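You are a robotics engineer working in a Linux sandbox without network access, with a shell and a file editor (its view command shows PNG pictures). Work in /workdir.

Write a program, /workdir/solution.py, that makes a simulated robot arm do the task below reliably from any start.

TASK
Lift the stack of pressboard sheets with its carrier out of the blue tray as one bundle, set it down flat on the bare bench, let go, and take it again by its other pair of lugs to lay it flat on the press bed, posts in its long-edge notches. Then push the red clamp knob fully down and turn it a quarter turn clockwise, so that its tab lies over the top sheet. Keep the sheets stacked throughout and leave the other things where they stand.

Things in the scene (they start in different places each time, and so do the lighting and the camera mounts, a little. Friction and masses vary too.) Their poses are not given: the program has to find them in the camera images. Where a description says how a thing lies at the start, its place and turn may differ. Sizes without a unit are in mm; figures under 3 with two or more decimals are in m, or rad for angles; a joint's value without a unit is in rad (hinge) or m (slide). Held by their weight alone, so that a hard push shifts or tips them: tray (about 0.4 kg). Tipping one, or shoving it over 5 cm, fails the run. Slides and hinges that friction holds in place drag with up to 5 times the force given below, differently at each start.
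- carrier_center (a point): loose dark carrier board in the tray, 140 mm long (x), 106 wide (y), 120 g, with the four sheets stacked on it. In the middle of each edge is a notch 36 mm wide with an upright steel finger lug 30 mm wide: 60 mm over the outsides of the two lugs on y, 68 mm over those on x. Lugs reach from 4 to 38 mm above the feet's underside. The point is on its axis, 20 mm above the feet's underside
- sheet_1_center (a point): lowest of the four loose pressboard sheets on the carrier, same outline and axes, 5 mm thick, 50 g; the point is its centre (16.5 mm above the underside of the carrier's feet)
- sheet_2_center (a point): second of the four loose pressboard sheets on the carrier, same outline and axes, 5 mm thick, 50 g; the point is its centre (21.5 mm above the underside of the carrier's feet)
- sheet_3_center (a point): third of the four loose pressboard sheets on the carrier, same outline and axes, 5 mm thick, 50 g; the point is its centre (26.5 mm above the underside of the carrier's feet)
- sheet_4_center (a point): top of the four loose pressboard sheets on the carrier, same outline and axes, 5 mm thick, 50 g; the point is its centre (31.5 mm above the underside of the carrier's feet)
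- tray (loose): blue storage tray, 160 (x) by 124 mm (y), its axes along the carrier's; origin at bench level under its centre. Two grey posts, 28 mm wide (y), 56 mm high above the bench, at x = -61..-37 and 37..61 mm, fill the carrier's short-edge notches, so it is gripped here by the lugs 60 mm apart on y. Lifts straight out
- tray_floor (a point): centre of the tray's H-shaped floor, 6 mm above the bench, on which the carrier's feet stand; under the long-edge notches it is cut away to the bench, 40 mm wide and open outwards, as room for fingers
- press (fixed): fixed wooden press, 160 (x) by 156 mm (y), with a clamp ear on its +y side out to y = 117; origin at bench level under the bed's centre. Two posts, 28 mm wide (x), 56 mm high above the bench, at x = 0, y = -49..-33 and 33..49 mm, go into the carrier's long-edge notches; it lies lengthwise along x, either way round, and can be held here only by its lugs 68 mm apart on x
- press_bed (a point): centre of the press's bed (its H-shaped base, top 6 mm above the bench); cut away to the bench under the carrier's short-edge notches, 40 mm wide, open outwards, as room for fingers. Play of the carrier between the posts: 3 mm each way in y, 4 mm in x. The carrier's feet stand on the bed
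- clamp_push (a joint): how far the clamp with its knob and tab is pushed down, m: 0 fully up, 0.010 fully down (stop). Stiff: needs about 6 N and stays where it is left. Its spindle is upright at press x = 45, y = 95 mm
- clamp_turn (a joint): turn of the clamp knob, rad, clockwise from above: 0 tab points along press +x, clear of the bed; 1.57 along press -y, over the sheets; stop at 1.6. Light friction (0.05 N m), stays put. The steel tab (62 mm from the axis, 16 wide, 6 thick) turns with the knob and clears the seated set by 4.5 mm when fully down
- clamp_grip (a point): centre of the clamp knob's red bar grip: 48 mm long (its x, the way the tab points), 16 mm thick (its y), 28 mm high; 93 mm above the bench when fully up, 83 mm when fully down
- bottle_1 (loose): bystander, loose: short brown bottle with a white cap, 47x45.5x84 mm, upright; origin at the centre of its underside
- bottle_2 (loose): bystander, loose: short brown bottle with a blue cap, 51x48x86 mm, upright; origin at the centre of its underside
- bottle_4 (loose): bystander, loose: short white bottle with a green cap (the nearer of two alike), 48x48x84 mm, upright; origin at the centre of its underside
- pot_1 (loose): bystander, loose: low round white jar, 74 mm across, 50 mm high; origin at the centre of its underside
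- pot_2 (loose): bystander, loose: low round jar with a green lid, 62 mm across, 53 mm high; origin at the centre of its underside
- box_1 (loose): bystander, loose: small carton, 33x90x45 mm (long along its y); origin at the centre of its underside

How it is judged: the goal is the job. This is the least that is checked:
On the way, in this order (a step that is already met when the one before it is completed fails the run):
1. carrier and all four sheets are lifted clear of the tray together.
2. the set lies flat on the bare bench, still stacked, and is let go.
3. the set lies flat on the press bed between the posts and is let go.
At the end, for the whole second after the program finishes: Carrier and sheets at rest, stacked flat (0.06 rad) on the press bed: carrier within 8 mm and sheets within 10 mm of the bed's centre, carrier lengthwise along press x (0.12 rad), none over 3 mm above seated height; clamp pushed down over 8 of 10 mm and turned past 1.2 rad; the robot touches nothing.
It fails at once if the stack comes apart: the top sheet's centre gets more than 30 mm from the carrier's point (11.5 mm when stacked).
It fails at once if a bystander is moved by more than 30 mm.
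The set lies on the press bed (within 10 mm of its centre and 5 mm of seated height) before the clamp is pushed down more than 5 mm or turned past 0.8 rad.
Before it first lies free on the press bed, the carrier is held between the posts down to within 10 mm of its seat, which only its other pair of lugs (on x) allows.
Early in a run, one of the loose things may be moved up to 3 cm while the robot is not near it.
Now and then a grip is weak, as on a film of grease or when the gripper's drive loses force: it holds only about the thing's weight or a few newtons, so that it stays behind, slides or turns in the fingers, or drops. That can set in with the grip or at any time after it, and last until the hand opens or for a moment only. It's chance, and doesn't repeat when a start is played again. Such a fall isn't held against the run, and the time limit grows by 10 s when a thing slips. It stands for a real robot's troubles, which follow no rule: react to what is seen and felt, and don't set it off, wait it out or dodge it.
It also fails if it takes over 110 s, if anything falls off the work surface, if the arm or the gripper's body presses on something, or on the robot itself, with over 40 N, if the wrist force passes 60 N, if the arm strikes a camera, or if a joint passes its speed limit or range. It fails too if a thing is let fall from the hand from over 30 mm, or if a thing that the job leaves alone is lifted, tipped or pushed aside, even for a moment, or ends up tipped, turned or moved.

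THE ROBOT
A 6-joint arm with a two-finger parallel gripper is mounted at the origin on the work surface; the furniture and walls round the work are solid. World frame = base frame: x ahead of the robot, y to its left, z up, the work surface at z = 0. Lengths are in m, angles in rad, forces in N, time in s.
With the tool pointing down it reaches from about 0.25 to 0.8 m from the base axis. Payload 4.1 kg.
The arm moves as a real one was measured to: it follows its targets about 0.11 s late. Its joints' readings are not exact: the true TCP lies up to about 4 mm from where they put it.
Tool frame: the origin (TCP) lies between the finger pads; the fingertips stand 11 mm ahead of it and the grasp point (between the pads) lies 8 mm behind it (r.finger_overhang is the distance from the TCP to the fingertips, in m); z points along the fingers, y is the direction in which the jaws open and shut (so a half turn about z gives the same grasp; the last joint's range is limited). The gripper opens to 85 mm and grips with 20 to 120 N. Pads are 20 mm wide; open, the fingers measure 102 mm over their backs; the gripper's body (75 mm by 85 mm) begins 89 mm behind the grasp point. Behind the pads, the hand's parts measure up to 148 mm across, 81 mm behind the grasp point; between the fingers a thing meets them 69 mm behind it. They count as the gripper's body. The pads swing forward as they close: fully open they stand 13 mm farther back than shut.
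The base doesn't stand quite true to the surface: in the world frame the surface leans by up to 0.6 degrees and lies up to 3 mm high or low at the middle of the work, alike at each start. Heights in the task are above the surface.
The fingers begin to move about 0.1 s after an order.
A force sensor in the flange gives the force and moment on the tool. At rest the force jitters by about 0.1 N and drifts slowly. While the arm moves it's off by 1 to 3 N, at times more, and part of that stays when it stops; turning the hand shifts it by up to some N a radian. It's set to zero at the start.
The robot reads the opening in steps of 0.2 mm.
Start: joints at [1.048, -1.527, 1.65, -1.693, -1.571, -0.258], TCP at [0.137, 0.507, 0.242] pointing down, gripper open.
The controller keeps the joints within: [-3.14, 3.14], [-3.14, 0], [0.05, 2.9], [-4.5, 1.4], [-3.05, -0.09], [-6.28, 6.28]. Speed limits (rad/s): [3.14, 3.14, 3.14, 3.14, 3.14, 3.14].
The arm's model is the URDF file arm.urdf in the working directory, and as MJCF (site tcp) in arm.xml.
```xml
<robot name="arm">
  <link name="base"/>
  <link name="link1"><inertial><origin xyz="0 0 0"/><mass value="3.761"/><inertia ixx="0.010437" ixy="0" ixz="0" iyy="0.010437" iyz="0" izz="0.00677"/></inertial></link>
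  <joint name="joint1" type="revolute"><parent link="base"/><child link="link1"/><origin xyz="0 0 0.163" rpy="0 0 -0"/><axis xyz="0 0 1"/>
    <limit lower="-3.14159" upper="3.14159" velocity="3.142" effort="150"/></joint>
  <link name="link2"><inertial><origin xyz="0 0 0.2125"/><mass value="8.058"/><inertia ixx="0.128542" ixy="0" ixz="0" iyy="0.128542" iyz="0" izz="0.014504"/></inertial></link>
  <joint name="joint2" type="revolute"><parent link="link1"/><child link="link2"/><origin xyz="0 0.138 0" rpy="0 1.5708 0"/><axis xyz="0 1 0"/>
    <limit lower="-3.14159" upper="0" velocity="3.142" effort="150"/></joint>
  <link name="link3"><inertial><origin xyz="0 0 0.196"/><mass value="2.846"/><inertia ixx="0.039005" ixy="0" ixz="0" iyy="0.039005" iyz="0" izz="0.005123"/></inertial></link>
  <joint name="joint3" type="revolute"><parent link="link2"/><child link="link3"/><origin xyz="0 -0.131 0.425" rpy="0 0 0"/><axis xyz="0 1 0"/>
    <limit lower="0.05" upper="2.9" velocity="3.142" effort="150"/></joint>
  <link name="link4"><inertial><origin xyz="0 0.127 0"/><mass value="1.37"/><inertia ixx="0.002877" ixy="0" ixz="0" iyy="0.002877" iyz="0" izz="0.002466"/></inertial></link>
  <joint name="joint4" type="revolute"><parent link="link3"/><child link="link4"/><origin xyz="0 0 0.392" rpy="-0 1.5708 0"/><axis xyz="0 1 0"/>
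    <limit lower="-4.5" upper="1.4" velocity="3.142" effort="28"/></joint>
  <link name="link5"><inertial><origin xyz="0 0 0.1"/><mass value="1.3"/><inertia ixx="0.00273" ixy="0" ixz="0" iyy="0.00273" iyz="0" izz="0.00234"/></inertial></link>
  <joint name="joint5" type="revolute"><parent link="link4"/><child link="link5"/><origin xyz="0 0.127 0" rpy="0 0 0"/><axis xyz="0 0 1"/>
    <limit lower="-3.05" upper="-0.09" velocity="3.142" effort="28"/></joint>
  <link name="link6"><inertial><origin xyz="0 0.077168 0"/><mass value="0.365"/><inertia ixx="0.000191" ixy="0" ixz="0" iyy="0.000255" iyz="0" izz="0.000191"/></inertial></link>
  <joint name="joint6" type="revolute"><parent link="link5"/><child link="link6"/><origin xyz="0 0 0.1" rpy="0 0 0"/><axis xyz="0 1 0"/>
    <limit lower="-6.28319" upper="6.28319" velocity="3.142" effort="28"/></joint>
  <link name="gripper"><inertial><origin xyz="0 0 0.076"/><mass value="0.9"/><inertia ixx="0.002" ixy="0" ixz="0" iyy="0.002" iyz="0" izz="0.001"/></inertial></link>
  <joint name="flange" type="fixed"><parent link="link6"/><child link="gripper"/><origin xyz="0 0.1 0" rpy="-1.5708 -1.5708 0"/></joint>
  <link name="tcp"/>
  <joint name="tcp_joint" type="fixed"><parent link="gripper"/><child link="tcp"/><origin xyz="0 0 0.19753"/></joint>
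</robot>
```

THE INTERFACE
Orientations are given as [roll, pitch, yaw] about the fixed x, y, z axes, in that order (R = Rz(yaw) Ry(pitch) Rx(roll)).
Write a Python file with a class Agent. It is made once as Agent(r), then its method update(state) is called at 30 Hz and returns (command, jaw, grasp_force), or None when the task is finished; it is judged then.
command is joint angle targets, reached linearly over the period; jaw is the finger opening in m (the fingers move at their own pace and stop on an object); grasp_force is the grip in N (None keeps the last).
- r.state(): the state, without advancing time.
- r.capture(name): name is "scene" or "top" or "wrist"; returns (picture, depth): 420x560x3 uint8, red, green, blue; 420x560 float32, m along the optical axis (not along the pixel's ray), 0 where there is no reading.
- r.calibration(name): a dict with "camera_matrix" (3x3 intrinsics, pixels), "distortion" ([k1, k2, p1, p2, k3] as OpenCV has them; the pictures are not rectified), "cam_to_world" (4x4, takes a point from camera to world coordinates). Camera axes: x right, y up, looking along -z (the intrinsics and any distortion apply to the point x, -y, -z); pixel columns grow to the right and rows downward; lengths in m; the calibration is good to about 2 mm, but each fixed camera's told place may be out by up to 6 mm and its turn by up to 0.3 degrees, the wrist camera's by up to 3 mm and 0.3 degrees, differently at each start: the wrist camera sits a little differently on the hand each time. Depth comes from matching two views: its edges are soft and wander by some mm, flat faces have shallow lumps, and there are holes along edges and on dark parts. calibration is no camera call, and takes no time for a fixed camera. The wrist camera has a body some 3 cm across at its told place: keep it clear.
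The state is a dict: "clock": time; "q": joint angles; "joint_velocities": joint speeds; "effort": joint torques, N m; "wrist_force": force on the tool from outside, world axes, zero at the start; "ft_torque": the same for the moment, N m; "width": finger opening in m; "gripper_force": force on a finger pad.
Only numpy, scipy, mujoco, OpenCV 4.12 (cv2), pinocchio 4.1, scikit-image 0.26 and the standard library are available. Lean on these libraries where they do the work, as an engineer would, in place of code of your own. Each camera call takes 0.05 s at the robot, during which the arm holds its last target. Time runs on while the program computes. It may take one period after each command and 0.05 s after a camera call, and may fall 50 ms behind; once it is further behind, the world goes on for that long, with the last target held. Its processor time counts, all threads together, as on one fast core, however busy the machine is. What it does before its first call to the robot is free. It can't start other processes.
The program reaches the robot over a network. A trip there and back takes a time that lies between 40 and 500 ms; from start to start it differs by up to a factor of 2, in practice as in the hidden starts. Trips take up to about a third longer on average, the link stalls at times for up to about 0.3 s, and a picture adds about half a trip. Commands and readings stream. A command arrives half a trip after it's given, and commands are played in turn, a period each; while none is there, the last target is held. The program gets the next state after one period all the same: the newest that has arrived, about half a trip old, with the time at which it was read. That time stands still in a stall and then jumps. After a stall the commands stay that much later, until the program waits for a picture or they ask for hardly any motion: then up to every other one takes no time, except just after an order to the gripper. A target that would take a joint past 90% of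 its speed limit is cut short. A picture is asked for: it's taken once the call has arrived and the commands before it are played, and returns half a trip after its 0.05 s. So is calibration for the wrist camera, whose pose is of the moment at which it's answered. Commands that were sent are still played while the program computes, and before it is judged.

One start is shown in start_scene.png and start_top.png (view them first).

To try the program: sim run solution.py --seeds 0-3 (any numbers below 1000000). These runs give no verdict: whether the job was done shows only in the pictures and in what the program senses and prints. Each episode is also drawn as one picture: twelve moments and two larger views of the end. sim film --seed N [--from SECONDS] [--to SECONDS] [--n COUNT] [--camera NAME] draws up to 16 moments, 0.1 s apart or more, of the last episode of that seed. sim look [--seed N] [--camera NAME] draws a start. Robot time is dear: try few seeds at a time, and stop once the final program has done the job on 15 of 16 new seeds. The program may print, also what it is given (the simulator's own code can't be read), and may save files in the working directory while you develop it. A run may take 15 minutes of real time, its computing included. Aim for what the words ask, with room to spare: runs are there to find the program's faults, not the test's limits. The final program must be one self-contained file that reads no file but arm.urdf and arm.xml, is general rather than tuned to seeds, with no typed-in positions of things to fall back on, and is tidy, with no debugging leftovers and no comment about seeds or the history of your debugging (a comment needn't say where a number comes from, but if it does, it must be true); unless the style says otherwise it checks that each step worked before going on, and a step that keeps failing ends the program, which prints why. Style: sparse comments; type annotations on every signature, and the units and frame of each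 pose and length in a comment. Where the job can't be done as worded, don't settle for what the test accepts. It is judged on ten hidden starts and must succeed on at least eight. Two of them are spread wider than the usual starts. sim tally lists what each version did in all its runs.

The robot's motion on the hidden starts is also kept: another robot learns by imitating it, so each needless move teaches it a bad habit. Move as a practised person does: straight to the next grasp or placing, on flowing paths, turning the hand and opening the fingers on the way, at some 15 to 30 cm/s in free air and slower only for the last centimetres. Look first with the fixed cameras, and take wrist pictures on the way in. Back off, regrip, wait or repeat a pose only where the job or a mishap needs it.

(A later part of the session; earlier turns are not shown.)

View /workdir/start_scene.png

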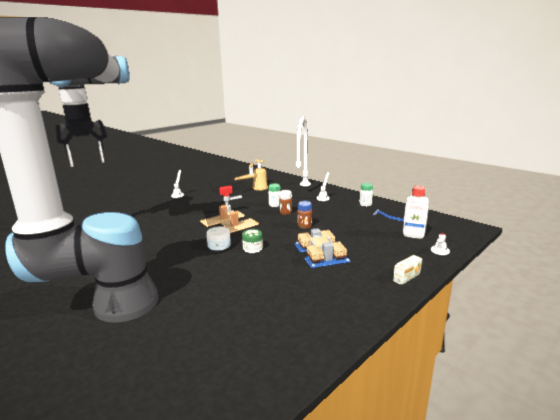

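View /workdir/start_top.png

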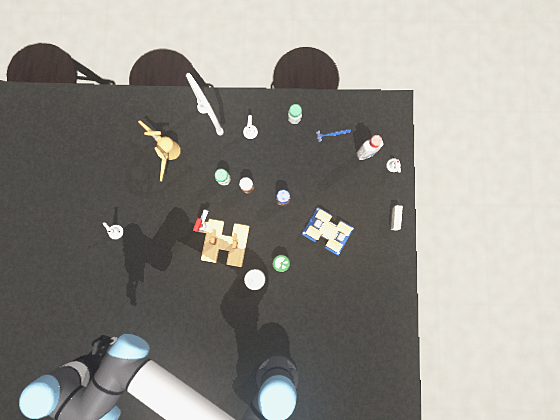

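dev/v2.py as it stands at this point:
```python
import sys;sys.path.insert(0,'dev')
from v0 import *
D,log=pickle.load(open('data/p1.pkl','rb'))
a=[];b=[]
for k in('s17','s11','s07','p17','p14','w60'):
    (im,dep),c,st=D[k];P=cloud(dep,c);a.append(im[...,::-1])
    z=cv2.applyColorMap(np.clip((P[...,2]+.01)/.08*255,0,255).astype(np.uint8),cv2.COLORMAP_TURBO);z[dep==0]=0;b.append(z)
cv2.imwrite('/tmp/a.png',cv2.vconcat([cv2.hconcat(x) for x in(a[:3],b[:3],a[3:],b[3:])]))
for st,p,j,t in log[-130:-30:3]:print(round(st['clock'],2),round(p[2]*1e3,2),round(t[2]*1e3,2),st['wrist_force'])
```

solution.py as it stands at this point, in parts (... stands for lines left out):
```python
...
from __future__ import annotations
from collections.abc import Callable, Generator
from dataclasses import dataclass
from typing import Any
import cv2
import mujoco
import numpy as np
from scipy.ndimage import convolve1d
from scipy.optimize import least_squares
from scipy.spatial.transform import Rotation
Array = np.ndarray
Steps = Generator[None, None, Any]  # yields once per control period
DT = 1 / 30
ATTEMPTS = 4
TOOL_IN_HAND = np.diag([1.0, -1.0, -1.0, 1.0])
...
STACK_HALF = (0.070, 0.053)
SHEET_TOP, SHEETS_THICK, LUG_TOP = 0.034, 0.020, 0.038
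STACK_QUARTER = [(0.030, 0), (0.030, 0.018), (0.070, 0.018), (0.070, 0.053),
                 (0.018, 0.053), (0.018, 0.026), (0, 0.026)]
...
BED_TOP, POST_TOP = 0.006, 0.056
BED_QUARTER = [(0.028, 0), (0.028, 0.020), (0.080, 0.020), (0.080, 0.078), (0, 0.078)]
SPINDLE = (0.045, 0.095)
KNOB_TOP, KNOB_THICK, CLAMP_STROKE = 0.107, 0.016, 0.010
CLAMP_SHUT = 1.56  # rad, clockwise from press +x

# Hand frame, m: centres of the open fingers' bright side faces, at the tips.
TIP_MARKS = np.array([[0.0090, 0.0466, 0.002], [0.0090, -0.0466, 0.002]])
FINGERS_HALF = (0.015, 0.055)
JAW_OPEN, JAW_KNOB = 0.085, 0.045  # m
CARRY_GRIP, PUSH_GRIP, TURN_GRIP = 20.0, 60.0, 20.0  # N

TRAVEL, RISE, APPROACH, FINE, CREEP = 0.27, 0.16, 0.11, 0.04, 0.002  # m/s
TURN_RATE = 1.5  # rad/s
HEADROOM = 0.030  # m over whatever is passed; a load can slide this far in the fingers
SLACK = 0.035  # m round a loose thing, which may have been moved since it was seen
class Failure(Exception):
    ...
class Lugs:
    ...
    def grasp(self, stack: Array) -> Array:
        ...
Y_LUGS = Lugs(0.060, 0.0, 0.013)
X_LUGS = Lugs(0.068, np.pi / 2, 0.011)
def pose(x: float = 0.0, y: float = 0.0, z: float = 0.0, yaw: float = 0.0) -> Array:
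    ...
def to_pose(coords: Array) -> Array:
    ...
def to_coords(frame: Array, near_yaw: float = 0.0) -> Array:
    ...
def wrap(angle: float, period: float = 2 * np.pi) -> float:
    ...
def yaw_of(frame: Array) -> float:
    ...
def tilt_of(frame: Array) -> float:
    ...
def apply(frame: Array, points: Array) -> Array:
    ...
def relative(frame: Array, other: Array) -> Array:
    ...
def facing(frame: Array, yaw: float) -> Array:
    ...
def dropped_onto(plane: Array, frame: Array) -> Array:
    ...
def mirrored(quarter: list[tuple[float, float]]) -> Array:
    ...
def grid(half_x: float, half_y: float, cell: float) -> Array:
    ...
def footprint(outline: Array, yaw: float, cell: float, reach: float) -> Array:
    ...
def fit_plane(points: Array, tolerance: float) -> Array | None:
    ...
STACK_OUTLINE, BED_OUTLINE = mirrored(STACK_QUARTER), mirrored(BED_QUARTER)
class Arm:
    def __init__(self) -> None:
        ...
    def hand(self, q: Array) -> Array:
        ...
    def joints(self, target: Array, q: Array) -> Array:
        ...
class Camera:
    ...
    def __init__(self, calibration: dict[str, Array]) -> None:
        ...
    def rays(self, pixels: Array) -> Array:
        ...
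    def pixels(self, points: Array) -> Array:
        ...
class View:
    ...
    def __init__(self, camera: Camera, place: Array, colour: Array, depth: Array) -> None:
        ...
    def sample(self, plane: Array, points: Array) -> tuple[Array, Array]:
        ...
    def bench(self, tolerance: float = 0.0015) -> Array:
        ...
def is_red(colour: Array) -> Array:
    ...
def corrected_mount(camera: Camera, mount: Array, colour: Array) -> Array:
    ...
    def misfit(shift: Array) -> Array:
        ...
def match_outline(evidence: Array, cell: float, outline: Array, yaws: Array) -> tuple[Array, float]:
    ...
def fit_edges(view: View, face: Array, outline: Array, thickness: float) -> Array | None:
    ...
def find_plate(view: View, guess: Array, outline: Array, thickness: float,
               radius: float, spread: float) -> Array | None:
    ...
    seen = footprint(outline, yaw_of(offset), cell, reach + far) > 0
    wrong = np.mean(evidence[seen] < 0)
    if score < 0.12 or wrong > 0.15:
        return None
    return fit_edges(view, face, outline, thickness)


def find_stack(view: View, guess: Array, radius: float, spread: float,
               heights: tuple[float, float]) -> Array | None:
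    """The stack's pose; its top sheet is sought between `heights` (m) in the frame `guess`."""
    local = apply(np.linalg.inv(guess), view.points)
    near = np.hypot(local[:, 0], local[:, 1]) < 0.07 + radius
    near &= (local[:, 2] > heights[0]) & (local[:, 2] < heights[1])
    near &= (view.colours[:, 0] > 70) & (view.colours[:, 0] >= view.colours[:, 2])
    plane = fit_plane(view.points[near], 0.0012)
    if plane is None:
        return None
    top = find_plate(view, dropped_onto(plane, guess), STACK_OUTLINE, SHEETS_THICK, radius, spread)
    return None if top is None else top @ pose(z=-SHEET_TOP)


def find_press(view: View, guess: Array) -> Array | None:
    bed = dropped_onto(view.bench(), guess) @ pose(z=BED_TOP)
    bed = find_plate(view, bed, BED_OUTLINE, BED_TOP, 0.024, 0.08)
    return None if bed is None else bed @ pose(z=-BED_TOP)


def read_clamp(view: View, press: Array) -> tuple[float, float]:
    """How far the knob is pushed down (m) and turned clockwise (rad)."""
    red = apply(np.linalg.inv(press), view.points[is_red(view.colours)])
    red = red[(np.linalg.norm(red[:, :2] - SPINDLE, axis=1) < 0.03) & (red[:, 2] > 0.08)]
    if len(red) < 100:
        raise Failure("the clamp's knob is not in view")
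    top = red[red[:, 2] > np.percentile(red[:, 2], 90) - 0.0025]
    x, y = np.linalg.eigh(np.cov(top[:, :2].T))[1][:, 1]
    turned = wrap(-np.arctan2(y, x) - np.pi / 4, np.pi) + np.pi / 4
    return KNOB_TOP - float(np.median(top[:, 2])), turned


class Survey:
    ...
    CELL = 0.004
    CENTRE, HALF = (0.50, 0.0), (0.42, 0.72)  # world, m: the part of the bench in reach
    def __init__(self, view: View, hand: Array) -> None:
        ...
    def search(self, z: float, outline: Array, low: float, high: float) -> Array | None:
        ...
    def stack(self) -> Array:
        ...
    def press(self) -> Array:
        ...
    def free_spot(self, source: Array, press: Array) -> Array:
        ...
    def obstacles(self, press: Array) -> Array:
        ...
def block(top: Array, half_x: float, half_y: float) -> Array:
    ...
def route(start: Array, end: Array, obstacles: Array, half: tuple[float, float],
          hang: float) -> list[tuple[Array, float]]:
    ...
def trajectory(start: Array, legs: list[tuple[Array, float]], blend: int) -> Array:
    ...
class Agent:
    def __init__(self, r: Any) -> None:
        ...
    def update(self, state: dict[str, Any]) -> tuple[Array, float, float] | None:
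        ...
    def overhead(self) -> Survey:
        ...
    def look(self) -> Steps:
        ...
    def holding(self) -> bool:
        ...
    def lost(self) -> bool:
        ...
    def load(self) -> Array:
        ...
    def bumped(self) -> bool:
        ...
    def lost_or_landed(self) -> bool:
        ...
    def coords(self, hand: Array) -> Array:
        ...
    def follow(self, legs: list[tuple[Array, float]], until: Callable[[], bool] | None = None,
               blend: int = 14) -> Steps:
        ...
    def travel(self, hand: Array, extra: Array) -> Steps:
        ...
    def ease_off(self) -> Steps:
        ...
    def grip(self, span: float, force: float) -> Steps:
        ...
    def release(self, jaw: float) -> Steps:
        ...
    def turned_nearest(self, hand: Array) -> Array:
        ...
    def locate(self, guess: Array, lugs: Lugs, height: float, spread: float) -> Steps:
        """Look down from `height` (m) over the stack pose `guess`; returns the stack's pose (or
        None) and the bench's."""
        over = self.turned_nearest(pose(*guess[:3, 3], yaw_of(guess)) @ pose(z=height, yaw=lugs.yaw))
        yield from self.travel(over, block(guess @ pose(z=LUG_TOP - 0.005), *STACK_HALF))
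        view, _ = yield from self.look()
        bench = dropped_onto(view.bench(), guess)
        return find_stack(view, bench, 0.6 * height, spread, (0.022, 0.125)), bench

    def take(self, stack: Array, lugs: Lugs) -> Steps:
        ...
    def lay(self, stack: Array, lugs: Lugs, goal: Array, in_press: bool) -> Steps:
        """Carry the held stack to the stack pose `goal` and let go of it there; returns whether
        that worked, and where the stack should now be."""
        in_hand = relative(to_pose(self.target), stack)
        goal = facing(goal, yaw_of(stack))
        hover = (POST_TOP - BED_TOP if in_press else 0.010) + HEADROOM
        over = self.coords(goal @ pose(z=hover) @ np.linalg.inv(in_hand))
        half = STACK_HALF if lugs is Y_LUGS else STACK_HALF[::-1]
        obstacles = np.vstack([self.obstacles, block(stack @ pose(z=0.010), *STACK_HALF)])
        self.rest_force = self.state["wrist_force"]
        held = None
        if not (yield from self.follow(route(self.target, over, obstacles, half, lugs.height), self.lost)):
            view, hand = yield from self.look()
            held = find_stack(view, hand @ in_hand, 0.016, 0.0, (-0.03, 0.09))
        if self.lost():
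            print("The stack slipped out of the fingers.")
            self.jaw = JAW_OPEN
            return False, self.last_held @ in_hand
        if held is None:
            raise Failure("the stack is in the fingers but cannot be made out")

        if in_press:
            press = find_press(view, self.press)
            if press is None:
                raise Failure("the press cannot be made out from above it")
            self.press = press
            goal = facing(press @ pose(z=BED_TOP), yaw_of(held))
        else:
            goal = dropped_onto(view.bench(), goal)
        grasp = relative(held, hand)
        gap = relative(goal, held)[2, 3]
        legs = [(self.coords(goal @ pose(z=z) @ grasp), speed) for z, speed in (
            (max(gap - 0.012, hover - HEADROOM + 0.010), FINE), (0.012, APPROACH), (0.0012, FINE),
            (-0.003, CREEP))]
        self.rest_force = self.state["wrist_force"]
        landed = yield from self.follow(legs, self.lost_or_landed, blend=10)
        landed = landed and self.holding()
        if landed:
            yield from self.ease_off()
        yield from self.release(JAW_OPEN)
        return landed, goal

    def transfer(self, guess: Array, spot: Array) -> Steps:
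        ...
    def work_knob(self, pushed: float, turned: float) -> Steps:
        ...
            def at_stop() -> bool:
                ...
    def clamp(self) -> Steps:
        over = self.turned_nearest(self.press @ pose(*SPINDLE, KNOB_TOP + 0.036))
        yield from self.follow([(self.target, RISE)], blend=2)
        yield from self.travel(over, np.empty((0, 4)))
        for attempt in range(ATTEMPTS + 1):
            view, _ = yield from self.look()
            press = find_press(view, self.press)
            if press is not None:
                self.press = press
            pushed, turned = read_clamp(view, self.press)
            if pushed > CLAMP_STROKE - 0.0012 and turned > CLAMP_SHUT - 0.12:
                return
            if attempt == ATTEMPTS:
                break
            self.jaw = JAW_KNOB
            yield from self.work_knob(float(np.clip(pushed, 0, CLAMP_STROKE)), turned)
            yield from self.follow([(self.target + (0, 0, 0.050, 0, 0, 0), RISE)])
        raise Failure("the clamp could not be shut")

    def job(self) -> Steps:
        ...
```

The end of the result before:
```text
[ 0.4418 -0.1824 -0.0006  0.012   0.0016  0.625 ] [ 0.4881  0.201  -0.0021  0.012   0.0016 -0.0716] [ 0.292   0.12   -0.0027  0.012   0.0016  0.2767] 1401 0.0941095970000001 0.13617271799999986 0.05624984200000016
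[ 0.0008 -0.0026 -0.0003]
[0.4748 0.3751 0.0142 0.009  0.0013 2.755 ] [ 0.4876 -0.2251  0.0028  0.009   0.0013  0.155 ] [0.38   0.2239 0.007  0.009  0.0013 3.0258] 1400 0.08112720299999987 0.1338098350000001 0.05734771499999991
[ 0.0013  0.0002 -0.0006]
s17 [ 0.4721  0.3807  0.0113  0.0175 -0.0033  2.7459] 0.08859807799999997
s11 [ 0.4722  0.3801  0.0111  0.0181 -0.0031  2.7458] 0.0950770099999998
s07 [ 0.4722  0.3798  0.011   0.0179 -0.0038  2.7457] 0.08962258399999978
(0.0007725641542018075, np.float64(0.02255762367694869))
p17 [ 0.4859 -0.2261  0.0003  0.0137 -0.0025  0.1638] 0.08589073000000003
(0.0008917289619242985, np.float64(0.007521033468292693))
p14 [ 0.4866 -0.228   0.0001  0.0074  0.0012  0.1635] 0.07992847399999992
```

```bash
cd /workdir; sed -i 's/\[\[0.0090, 0.0466, 0.002\], \[0.0090, -0.0466/[[0.010, 0.0466, 0.002], [0.010, -0.0466/' solution.py
cat > dev/tail.py <<'E'

import pickle,time,traceback
np.set_printoptions(precision=1,suppress=True,linewidth=200)
_A=Agent;REC={'views':[],'log':[],'ev':[]};CUR=[None]
def _f(T): return 'None' if T is None else str(to_coords(T)*1000)
def _wrap(name,fmt):
    f=globals()[name]
    def g(*a,**k):
        r=f(*a,**k);REC['ev'].append((name,len(REC['views'])-1,a[1:],r));print('%.2f'%CUR[0].state['clock'],name,fmt(r),('rel '+_f(relative(CUR[0].arm.hand(CUR[0].state['q']),r))) if name!='read_clamp' and r is not None else '');return r
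    globals()[name]=g
_wrap('find_stack',_f);_wrap('find_press',_f);_wrap('read_clamp',lambda r:'%.1f mm %.3f'%(r[0]*1e3,r[1]))
class Agent(_A):
    def __init__(s,r):
        CUR[0]=s;super().__init__(r)
    def look(s,*a):
        v,h=yield from super().look(*a);REC['views'].append((v.place,v.colour,v.depth,h,s.state));return v,h
    def overhead(s):
        o=super().overhead();REC.setdefault('top',[]).append((o.view.place,o.view.colour,o.view.depth));return o
    def update(s,st):
        try:r=super().update(st)
        except Exception:traceback.print_exc();print(traceback.format_exc());r=None
        REC['log'].append((st,s.target.copy(),s.jaw,s.force,to_coords(s.arm.hand(st['q']))))
        if r is None:
            n='data/r_%d.pkl'%(time.time()*1000);print(n);pickle.dump(REC,open(n,'wb'))
        return r
E
cat > dev/go.sh <<'E'
cd /workdir; cat solution.py dev/tail.py $2 > dev_run.py; sim run dev_run.py --seeds $1
E
cat > dev/plot.py <<'E'
import sys,pickle,glob,numpy as np,cv2
R=pickle.load(open(sys.argv[1] if len(sys.argv)>1 else sorted(glob.glob('data/r_*'))[-1],'rb'));L=R['log']
t=np.array([l[0]['clock'] for l in L]);W=1680
def panel(ys,lo,hi,name):
    im=np.full((170,W,3),255,np.uint8)
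    for s in range(int(t[-1])+1):x=int(s/t[-1]*W);cv2.line(im,(x,0),(x,170),(225,)*3);cv2.putText(im,str(s),(x,165),0,.35,(0,0,0))
    y0=int(170-(0-lo)/(hi-lo)*170);cv2.line(im,(0,y0),(W,y0),(180,)*3);cv2.line(im,(0,0),(W,0),(0,)*3)
    for y,c in zip(ys,[(0,0,255),(0,150,0),(255,0,0),(0,0,0)]):cv2.polylines(im,[np.c_[t/t[-1]*W,170-(y-lo)/(hi-lo)*170].astype(np.int32)],False,c)
    cv2.putText(im,f'{name} {lo}..{hi}',(5,15),0,.5,(0,0,0));return im
F=np.array([l[0]['wrist_force'] for l in L]);P=np.array([l[4] for l in L])
v=np.r_[0,np.linalg.norm(np.diff(P[:,:3],axis=0),axis=1)/np.maximum(np.diff(t),.01)]
ims=[panel(F.T,-30,60,'F'),panel([P[:,2],v,abs(np.array([l[0]['joint_velocities'][5] for l in L]))/10],0,.35,'z,v,q6d'),panel([np.array([l[0]['width']*1e3 for l in L]),np.array([l[0]['gripper_force'] for l in L])],0,100,'w,gf')]
V=[cv2.resize(x[1][...,::-1],(420,315)) for x in R['views']][:12];V+=[V[0]*0]*(-len(V)%4)
cv2.imwrite('/tmp/a.png',cv2.vconcat(ims+[cv2.hconcat(V[i:i+4]) for i in range(0,len(V),4)]))
E
bash dev/go.sh 0; python3 dev/plot.py
```

View /tmp/a.png

```text
seed 0: ran (30.59 s, 0.15 s of it while the program computed)
  peaks (forces smoothed over 0.04 s; joint_speed as a share of its limit): {'wrist_N': 18.91, 'joint_speed': 0.53}
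  printed:
    3.02 find_stack [ 473.5  378.4   10.8    8.     0.4 2749.2] rel [   2.4   -2.5 -108.4   -7.3   -3.3   -5.3]
    6.92 find_stack [ 379.2  224.    46.4    8.9    2.5 3022.7] rel [  0.7  -0.4 -13.5  -0.   -0.6  -3. ]
    11.29 find_stack [ 378.9  224.2    3.8   12.2    3.8 3021.8] rel [   0.1    1.2  -74.6    5.2  -11.7 1566.1]
    16.00 find_stack [  487.4  -225.7    87.7    10.5     3.  -2981. ] rel [  -0.1    0.1  -11.9    1.    -1.1 1576.5]
    16.00 find_press [ 486.2 -227.7   -0.4    6.7    0.8  162.1] rel [   -2.7     1.6  -100.     -0.6     2.9 -1563.6]
    21.11 find_press [ 486.6 -224.2   -0.6   14.9   -2.   157.2] rel [ -44.1  -91.5 -143.2    7.7   -4.    -5.6]
    21.11 read_clamp 0.9 mm 0.020 
    29.15 find_press [ 488.  -225.5    0.    11.3   -8.9  162.7] rel [  96.7  -45.1 -134.1    6.1   -4.6 1565.5]
    29.15 read_clamp 10.4 mm 1.556 
    Done: the stack is seated in the press and clamped.
    data/r_1799218910288.pkl
seed 0 drawn, picture: /workdir/pics/film_4_0.png
1 run
```

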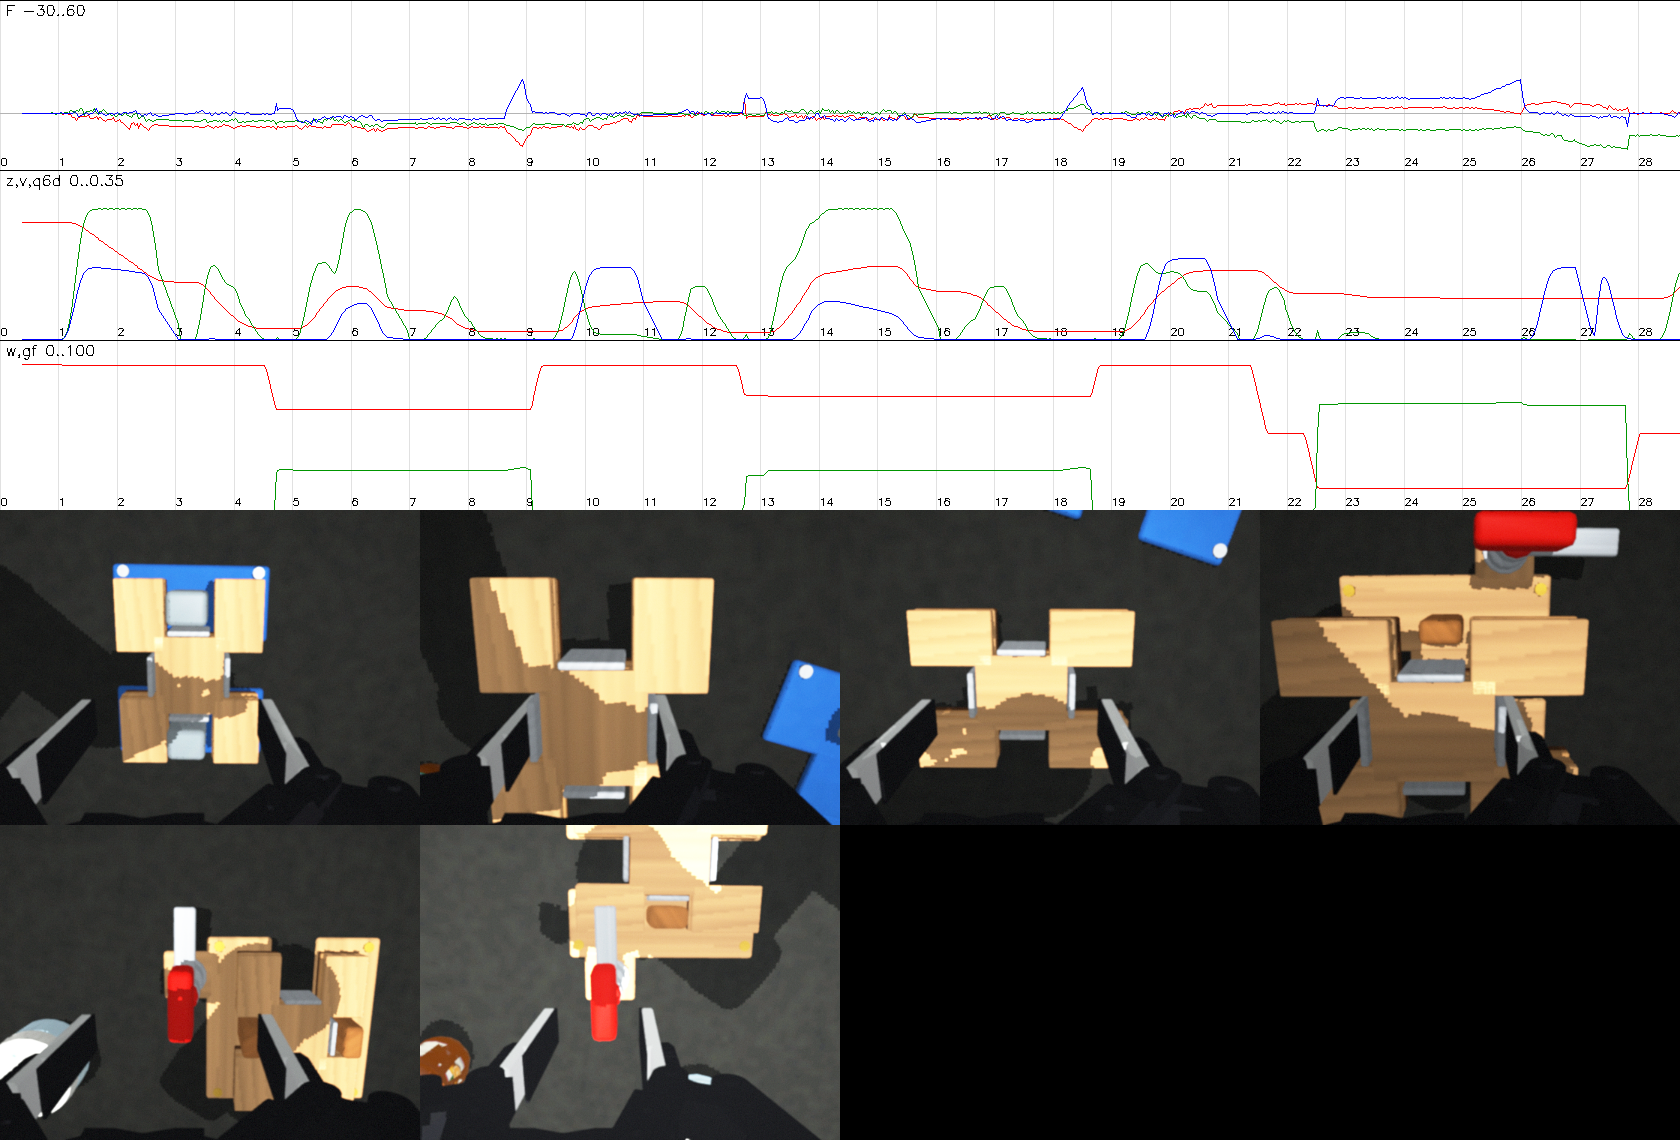

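```bash
cd /workdir; cat > dev/seg.py <<'E'
import sys,pickle,glob,numpy as np
np.set_printoptions(precision=1,suppress=True,linewidth=200)
R=pickle.load(open(sys.argv[1] if sys.argv[1]!='-' else sorted(glob.glob('data/r_*'))[-1],'rb'));L=R['log']
for a in sys.argv[2:]:
    t0,t1,k=map(float,a.split(':'))
    for st,tg,j,f,p in [l for l in L if t0<=l[0]['clock']<=t1][::int(k)]:print('%.2f cmd %.2f z %.2f yaw %.3f'%(st['clock'],tg[2]*1e3,p[2]*1e3,p[5]),st['wrist_force'],st['ft_torque']*10,'%.1f %.1f'%(st['width']*1e3,st['gripper_force']))
    print()
E
python3 dev/seg.py - 8:9.2:2 17.7:18.8:2 22.2:28:4
```

View /workdir/pics/film_4_0.png

```text
8.03 cmd 17.67 z 21.94 yaw 3.029 [-7.3 -5.7 -3.5] [-2.   2.3 -0.4] 59.1 23.0
8.09 cmd 17.54 z 19.84 yaw 3.029 [-7.4 -5.  -2.9] [-1.9  2.5 -0.4] 59.1 23.0
8.16 cmd 17.40 z 18.52 yaw 3.029 [-7.5 -5.7 -3.2] [-2.   2.6 -0.3] 59.1 23.0
8.22 cmd 17.27 z 17.89 yaw 3.029 [-7.4 -5.7 -2.6] [-2.   2.5 -0.4] 59.1 23.0
8.29 cmd 17.14 z 17.61 yaw 3.029 [-7.3 -5.5 -3. ] [-2.1  2.6 -0.5] 59.1 23.0
8.36 cmd 17.00 z 17.44 yaw 3.029 [-7.5 -6.1 -2.7] [-2.1  2.6 -0.3] 59.1 23.0
8.43 cmd 16.87 z 17.30 yaw 3.029 [-7.4 -5.8 -2.8] [-2.2  2.4 -0.5] 59.1 23.0
8.49 cmd 16.74 z 17.17 yaw 3.029 [-7.3 -5.8 -2.9] [-2.1  2.5 -0.5] 59.1 23.0
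8.56 cmd 16.60 z 17.03 yaw 3.029 [-7.2 -5.6 -2.5] [-2.1  2.6 -0.4] 59.1 23.0
8.62 cmd 16.47 z 16.90 yaw 3.029 [-7.2 -6.1 -2.5] [-2.4  2.4 -0.4] 59.1 23.1
8.69 cmd 16.40 z 16.85 yaw 3.029 [-10.6  -6.6   4. ] [-4.5 11.3 -0.3] 59.1 23.6
8.76 cmd 16.85 z 16.82 yaw 3.029 [-12.4  -7.1   8.1] [-6.2 17.2 -0.4] 59.1 24.0
8.82 cmd 16.85 z 16.80 yaw 3.029 [-14.7  -8.   12.1] [-8.1 23.1 -0.4] 59.1 24.5
8.89 cmd 16.85 z 16.77 yaw 3.029 [-16.8  -8.6  16.4] [-9.8 28.9 -0.3] 59.1 24.9
8.96 cmd 16.85 z 16.79 yaw 3.029 [-15.6  -8.6  14.5] [-9.7 27.2 -0.4] 59.1 24.8
9.03 cmd 16.85 z 16.84 yaw 3.029 [-11.9  -7.4   5.9] [-6.4 15.6 -0.4] 59.1 23.9
9.09 cmd 16.85 z 16.82 yaw 3.029 [-8.1 -6.   0.4] [-2.4  2.8 -0.5] 61.6 0.0
9.16 cmd 16.89 z 16.86 yaw 3.029 [-7.4 -5.7  0.5] [-2.2  2.6 -0.4] 71.3 0.0

17.70 cmd 17.88 z 18.33 yaw 1.727 [-3.2  0.  -3.6] [-0.2  0.9  0.1] 66.9 23.3
17.77 cmd 17.75 z 18.13 yaw 1.727 [-3.5 -0.  -3.5] [-0.1  1.   0.1] 66.9 23.3
17.83 cmd 17.61 z 17.99 yaw 1.727 [-3.4  0.4 -3.6] [-0.1  0.9  0. ] 66.9 23.3
17.90 cmd 17.48 z 17.86 yaw 1.727 [-3.2  0.4 -3.3] [-0.1  0.9  0.1] 66.9 23.3
17.97 cmd 17.35 z 17.72 yaw 1.727 [-3.2  0.  -3.3] [0.  0.9 0. ] 66.9 23.3
18.03 cmd 17.21 z 17.59 yaw 1.727 [-2.9  0.1 -3. ] [-0.1  0.9  0.1] 66.9 23.3
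18.10 cmd 17.08 z 17.46 yaw 1.727 [-2.8 -0.1 -3.2] [-0.1  1.   0.1] 66.9 23.4
18.17 cmd 16.95 z 17.37 yaw 1.727 [-3.4  1.2 -0.1] [2.  4.5 0.1] 66.9 23.7
18.23 cmd 16.81 z 17.34 yaw 1.727 [-4.8  1.4  2.9] [4.6 8.5 0.2] 66.9 24.0
18.30 cmd 17.33 z 17.32 yaw 1.727 [-5.5  2.4  5.6] [ 7.1 12.1  0.1] 66.9 24.3
18.37 cmd 17.33 z 17.29 yaw 1.727 [-7.3  3.2  8.4] [ 9.4 15.7  0.2] 66.9 24.5
18.43 cmd 17.33 z 17.27 yaw 1.727 [-8.4  4.2 11.1] [11.8 19.2  0.1] 66.9 24.8
18.50 cmd 17.33 z 17.25 yaw 1.727 [-9.4  4.6 13.5] [14.  22.3  0.1] 66.9 25.0
18.57 cmd 17.33 z 17.32 yaw 1.727 [-6.4  2.8  5.8] [ 7.5 13.8  0. ] 66.9 24.3
18.63 cmd 17.33 z 17.34 yaw 1.727 [-4.9  1.7  2.8] [ 5.2 10.2  0.3] 66.9 24.1
18.70 cmd 17.33 z 17.33 yaw 1.727 [-2.6  0.   0. ] [-0.2  0.8 -0.1] 74.2 0.0
18.77 cmd 17.33 z 17.34 yaw 1.727 [-3.2  0.1  0. ] [-0.1  1.   0. ] 83.8 0.0

22.21 cmd 95.04 z 95.19 yaw 0.137 [ 5.1 -4.7 -0.2] [-1.7 -1.7 -0.5] 44.9 0.0
22.34 cmd 95.04 z 95.05 yaw 0.137 [ 5.1 -4.2 -0.1] [-1.9 -1.5 -0.5] 37.9 0.0
22.48 cmd 95.04 z 95.04 yaw 0.137 [ 5.  -7.8  1.7] [-12.3  -1.7  -0.3] 17.9 1.7
22.61 cmd 94.50 z 95.47 yaw 0.137 [ 3.8 -8.7  3.9] [-14.6   0.3   1.9] 12.6 62.0
22.74 cmd 92.54 z 95.47 yaw 0.137 [ 4.3 -9.   4.1] [-14.7   0.2   1.7] 12.6 62.0
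22.88 cmd 90.54 z 95.33 yaw 0.137 [ 2.8 -7.7  8.1] [-12.1   4.3   1.7] 12.6 62.5
23.01 cmd 88.54 z 93.85 yaw 0.137 [ 2.4 -8.1  8.3] [-12.5   4.4   1.8] 12.6 62.5
23.14 cmd 87.02 z 91.89 yaw 0.137 [ 2.9 -8.3  8. ] [-12.8   4.3   1.8] 12.6 62.5
23.27 cmd 86.83 z 89.90 yaw 0.137 [ 2.6 -8.2  7.8] [-12.9   4.4   1.9] 12.6 62.5
23.41 cmd 86.69 z 88.14 yaw 0.137 [ 2.8 -8.6  8. ] [-13.3   3.9   1.9] 12.6 62.5
23.54 cmd 86.56 z 87.56 yaw 0.137 [ 2.9 -8.2  8.3] [-13.4   4.    1.7] 12.6 62.5
23.68 cmd 86.43 z 87.39 yaw 0.137 [ 2.6 -8.9  8.2] [-13.2   4.2   1.8] 12.6 62.5
23.81 cmd 86.29 z 87.26 yaw 0.137 [ 2.7 -8.6  8. ] [-13.3   4.1   1.8] 12.6 62.5
23.94 cmd 86.16 z 87.12 yaw 0.137 [ 3.4 -8.5  8.3] [-13.4   4.3   1.9] 12.6 62.5
24.07 cmd 86.03 z 87.00 yaw 0.137 [ 3.2 -8.4  7.3] [-13.4   4.2   1.8] 12.6 62.5
24.21 cmd 85.89 z 86.87 yaw 0.137 [ 3.  -8.7  7.7] [-13.4   4.1   1.9] 12.6 62.5
24.34 cmd 85.76 z 86.73 yaw 0.137 [ 3.  -9.3  7.9] [-13.4   4.3   1.8] 12.6 62.5
24.48 cmd 85.63 z 86.60 yaw 0.137 [ 2.7 -8.9  7.9] [-13.4   4.3   1.8] 12.6 62.5
24.61 cmd 85.49 z 86.46 yaw 0.137 [ 3.3 -8.5  8.2] [-13.4   4.2   1.8] 12.6 62.5
24.74 cmd 85.36 z 86.33 yaw 0.137 [ 2.6 -9.1  8.1] [-13.3   4.3   1.9] 12.6 62.5
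24.88 cmd 85.23 z 86.20 yaw 0.137 [ 2.7 -8.6  7.9] [-13.4   4.2   1.9] 12.6 62.5
25.01 cmd 85.09 z 86.06 yaw 0.137 [ 2.4 -8.7  8.2] [-13.4   4.2   1.9] 12.6 62.5
25.14 cmd 84.96 z 85.93 yaw 0.137 [ 2.8 -9.   8. ] [-13.5   4.3   1.8] 12.6 62.5
25.27 cmd 84.83 z 85.82 yaw 0.137 [ 2.5 -8.5  9.1] [-12.9   5.3   2. ] 12.6 62.6
25.41 cmd 84.69 z 85.79 yaw 0.137 [ 2.  -7.9 10.6] [-11.9   6.8   1.8] 12.6 62.7
25.54 cmd 84.56 z 85.75 yaw 0.137 [ 1.5 -8.1 12.5] [-11.2   8.4   1.9] 12.6 62.9
25.68 cmd 84.43 z 85.72 yaw 0.137 [ 1.  -7.9 14.1] [-10.4  10.    1.8] 12.6 63.1
25.81 cmd 85.70 z 85.68 yaw 0.137 [ 0.6 -7.7 15.9] [-9.6 11.6  1.9] 12.6 63.3
25.94 cmd 85.70 z 85.65 yaw 0.137 [ 0.1 -7.6 17.3] [-8.7 13.4  1.9] 12.6 63.4
26.07 cmd 85.70 z 85.88 yaw 0.137 [ 4.  -9.4  2.6] [-15.7   1.3   1.7] 12.6 61.8
26.21 cmd 85.70 z 85.92 yaw 0.133 [  5.  -10.2   0.2] [-17.6  -2.9   1.9] 12.6 61.6
26.34 cmd 85.70 z 85.91 yaw 0.083 [  5.4 -11.   -0. ] [-17.9  -3.5   2. ] 12.6 61.6
26.48 cmd 85.70 z 85.91 yaw -0.055 [  5.5 -11.7   0.1] [-18.2  -4.4   2. ] 12.6 61.6
26.61 cmd 85.70 z 85.92 yaw -0.245 [  5.5 -11.9   0.8] [-18.9  -5.6   1.9] 12.6 61.6
26.74 cmd 85.70 z 85.92 yaw -0.444 [  5.1 -14.4  -0.8] [-19.7  -6.9   1.7] 12.6 61.6
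26.88 cmd 85.70 z 85.92 yaw -0.643 [  4.3 -14.9  -1. ] [-20.7  -7.5   1.7] 12.6 61.6
26.92 cmd 85.70 z 85.92 yaw -0.706 [  5.3 -14.7  -1.7] [-21.3  -8.    1.5] 12.6 61.5
27.14 cmd 85.70 z 85.92 yaw -0.987 [  4.5 -17.5  -1.9] [-22.8  -8.9   1.2] 12.6 61.5
27.27 cmd 85.70 z 85.92 yaw -1.016 [  4.7 -17.1  -2. ] [-23.   -9.1   1.5] 12.6 61.5
27.41 cmd 85.70 z 85.93 yaw -1.150 [  3.3 -18.1  -1.6] [-24.1  -9.2   1.5] 12.6 61.5
27.54 cmd 85.70 z 85.93 yaw -1.307 [  3.3 -18.2  -2.1] [-25.3  -9.3   1.3] 12.6 61.4
27.68 cmd 85.70 z 85.94 yaw -1.385 [  1.8 -18.2  -2.7] [-25.8  -9.1   1.2] 12.6 61.4
27.81 cmd 85.70 z 85.86 yaw -1.401 [  3.  -19.2  -6.9] [-29.  -10.2   0.9] 15.0 20.5
27.94 cmd 85.92 z 85.68 yaw -1.403 [ -0. -12.  -0.] [-4.2  0.  -1. ] 34.6 0.0
```

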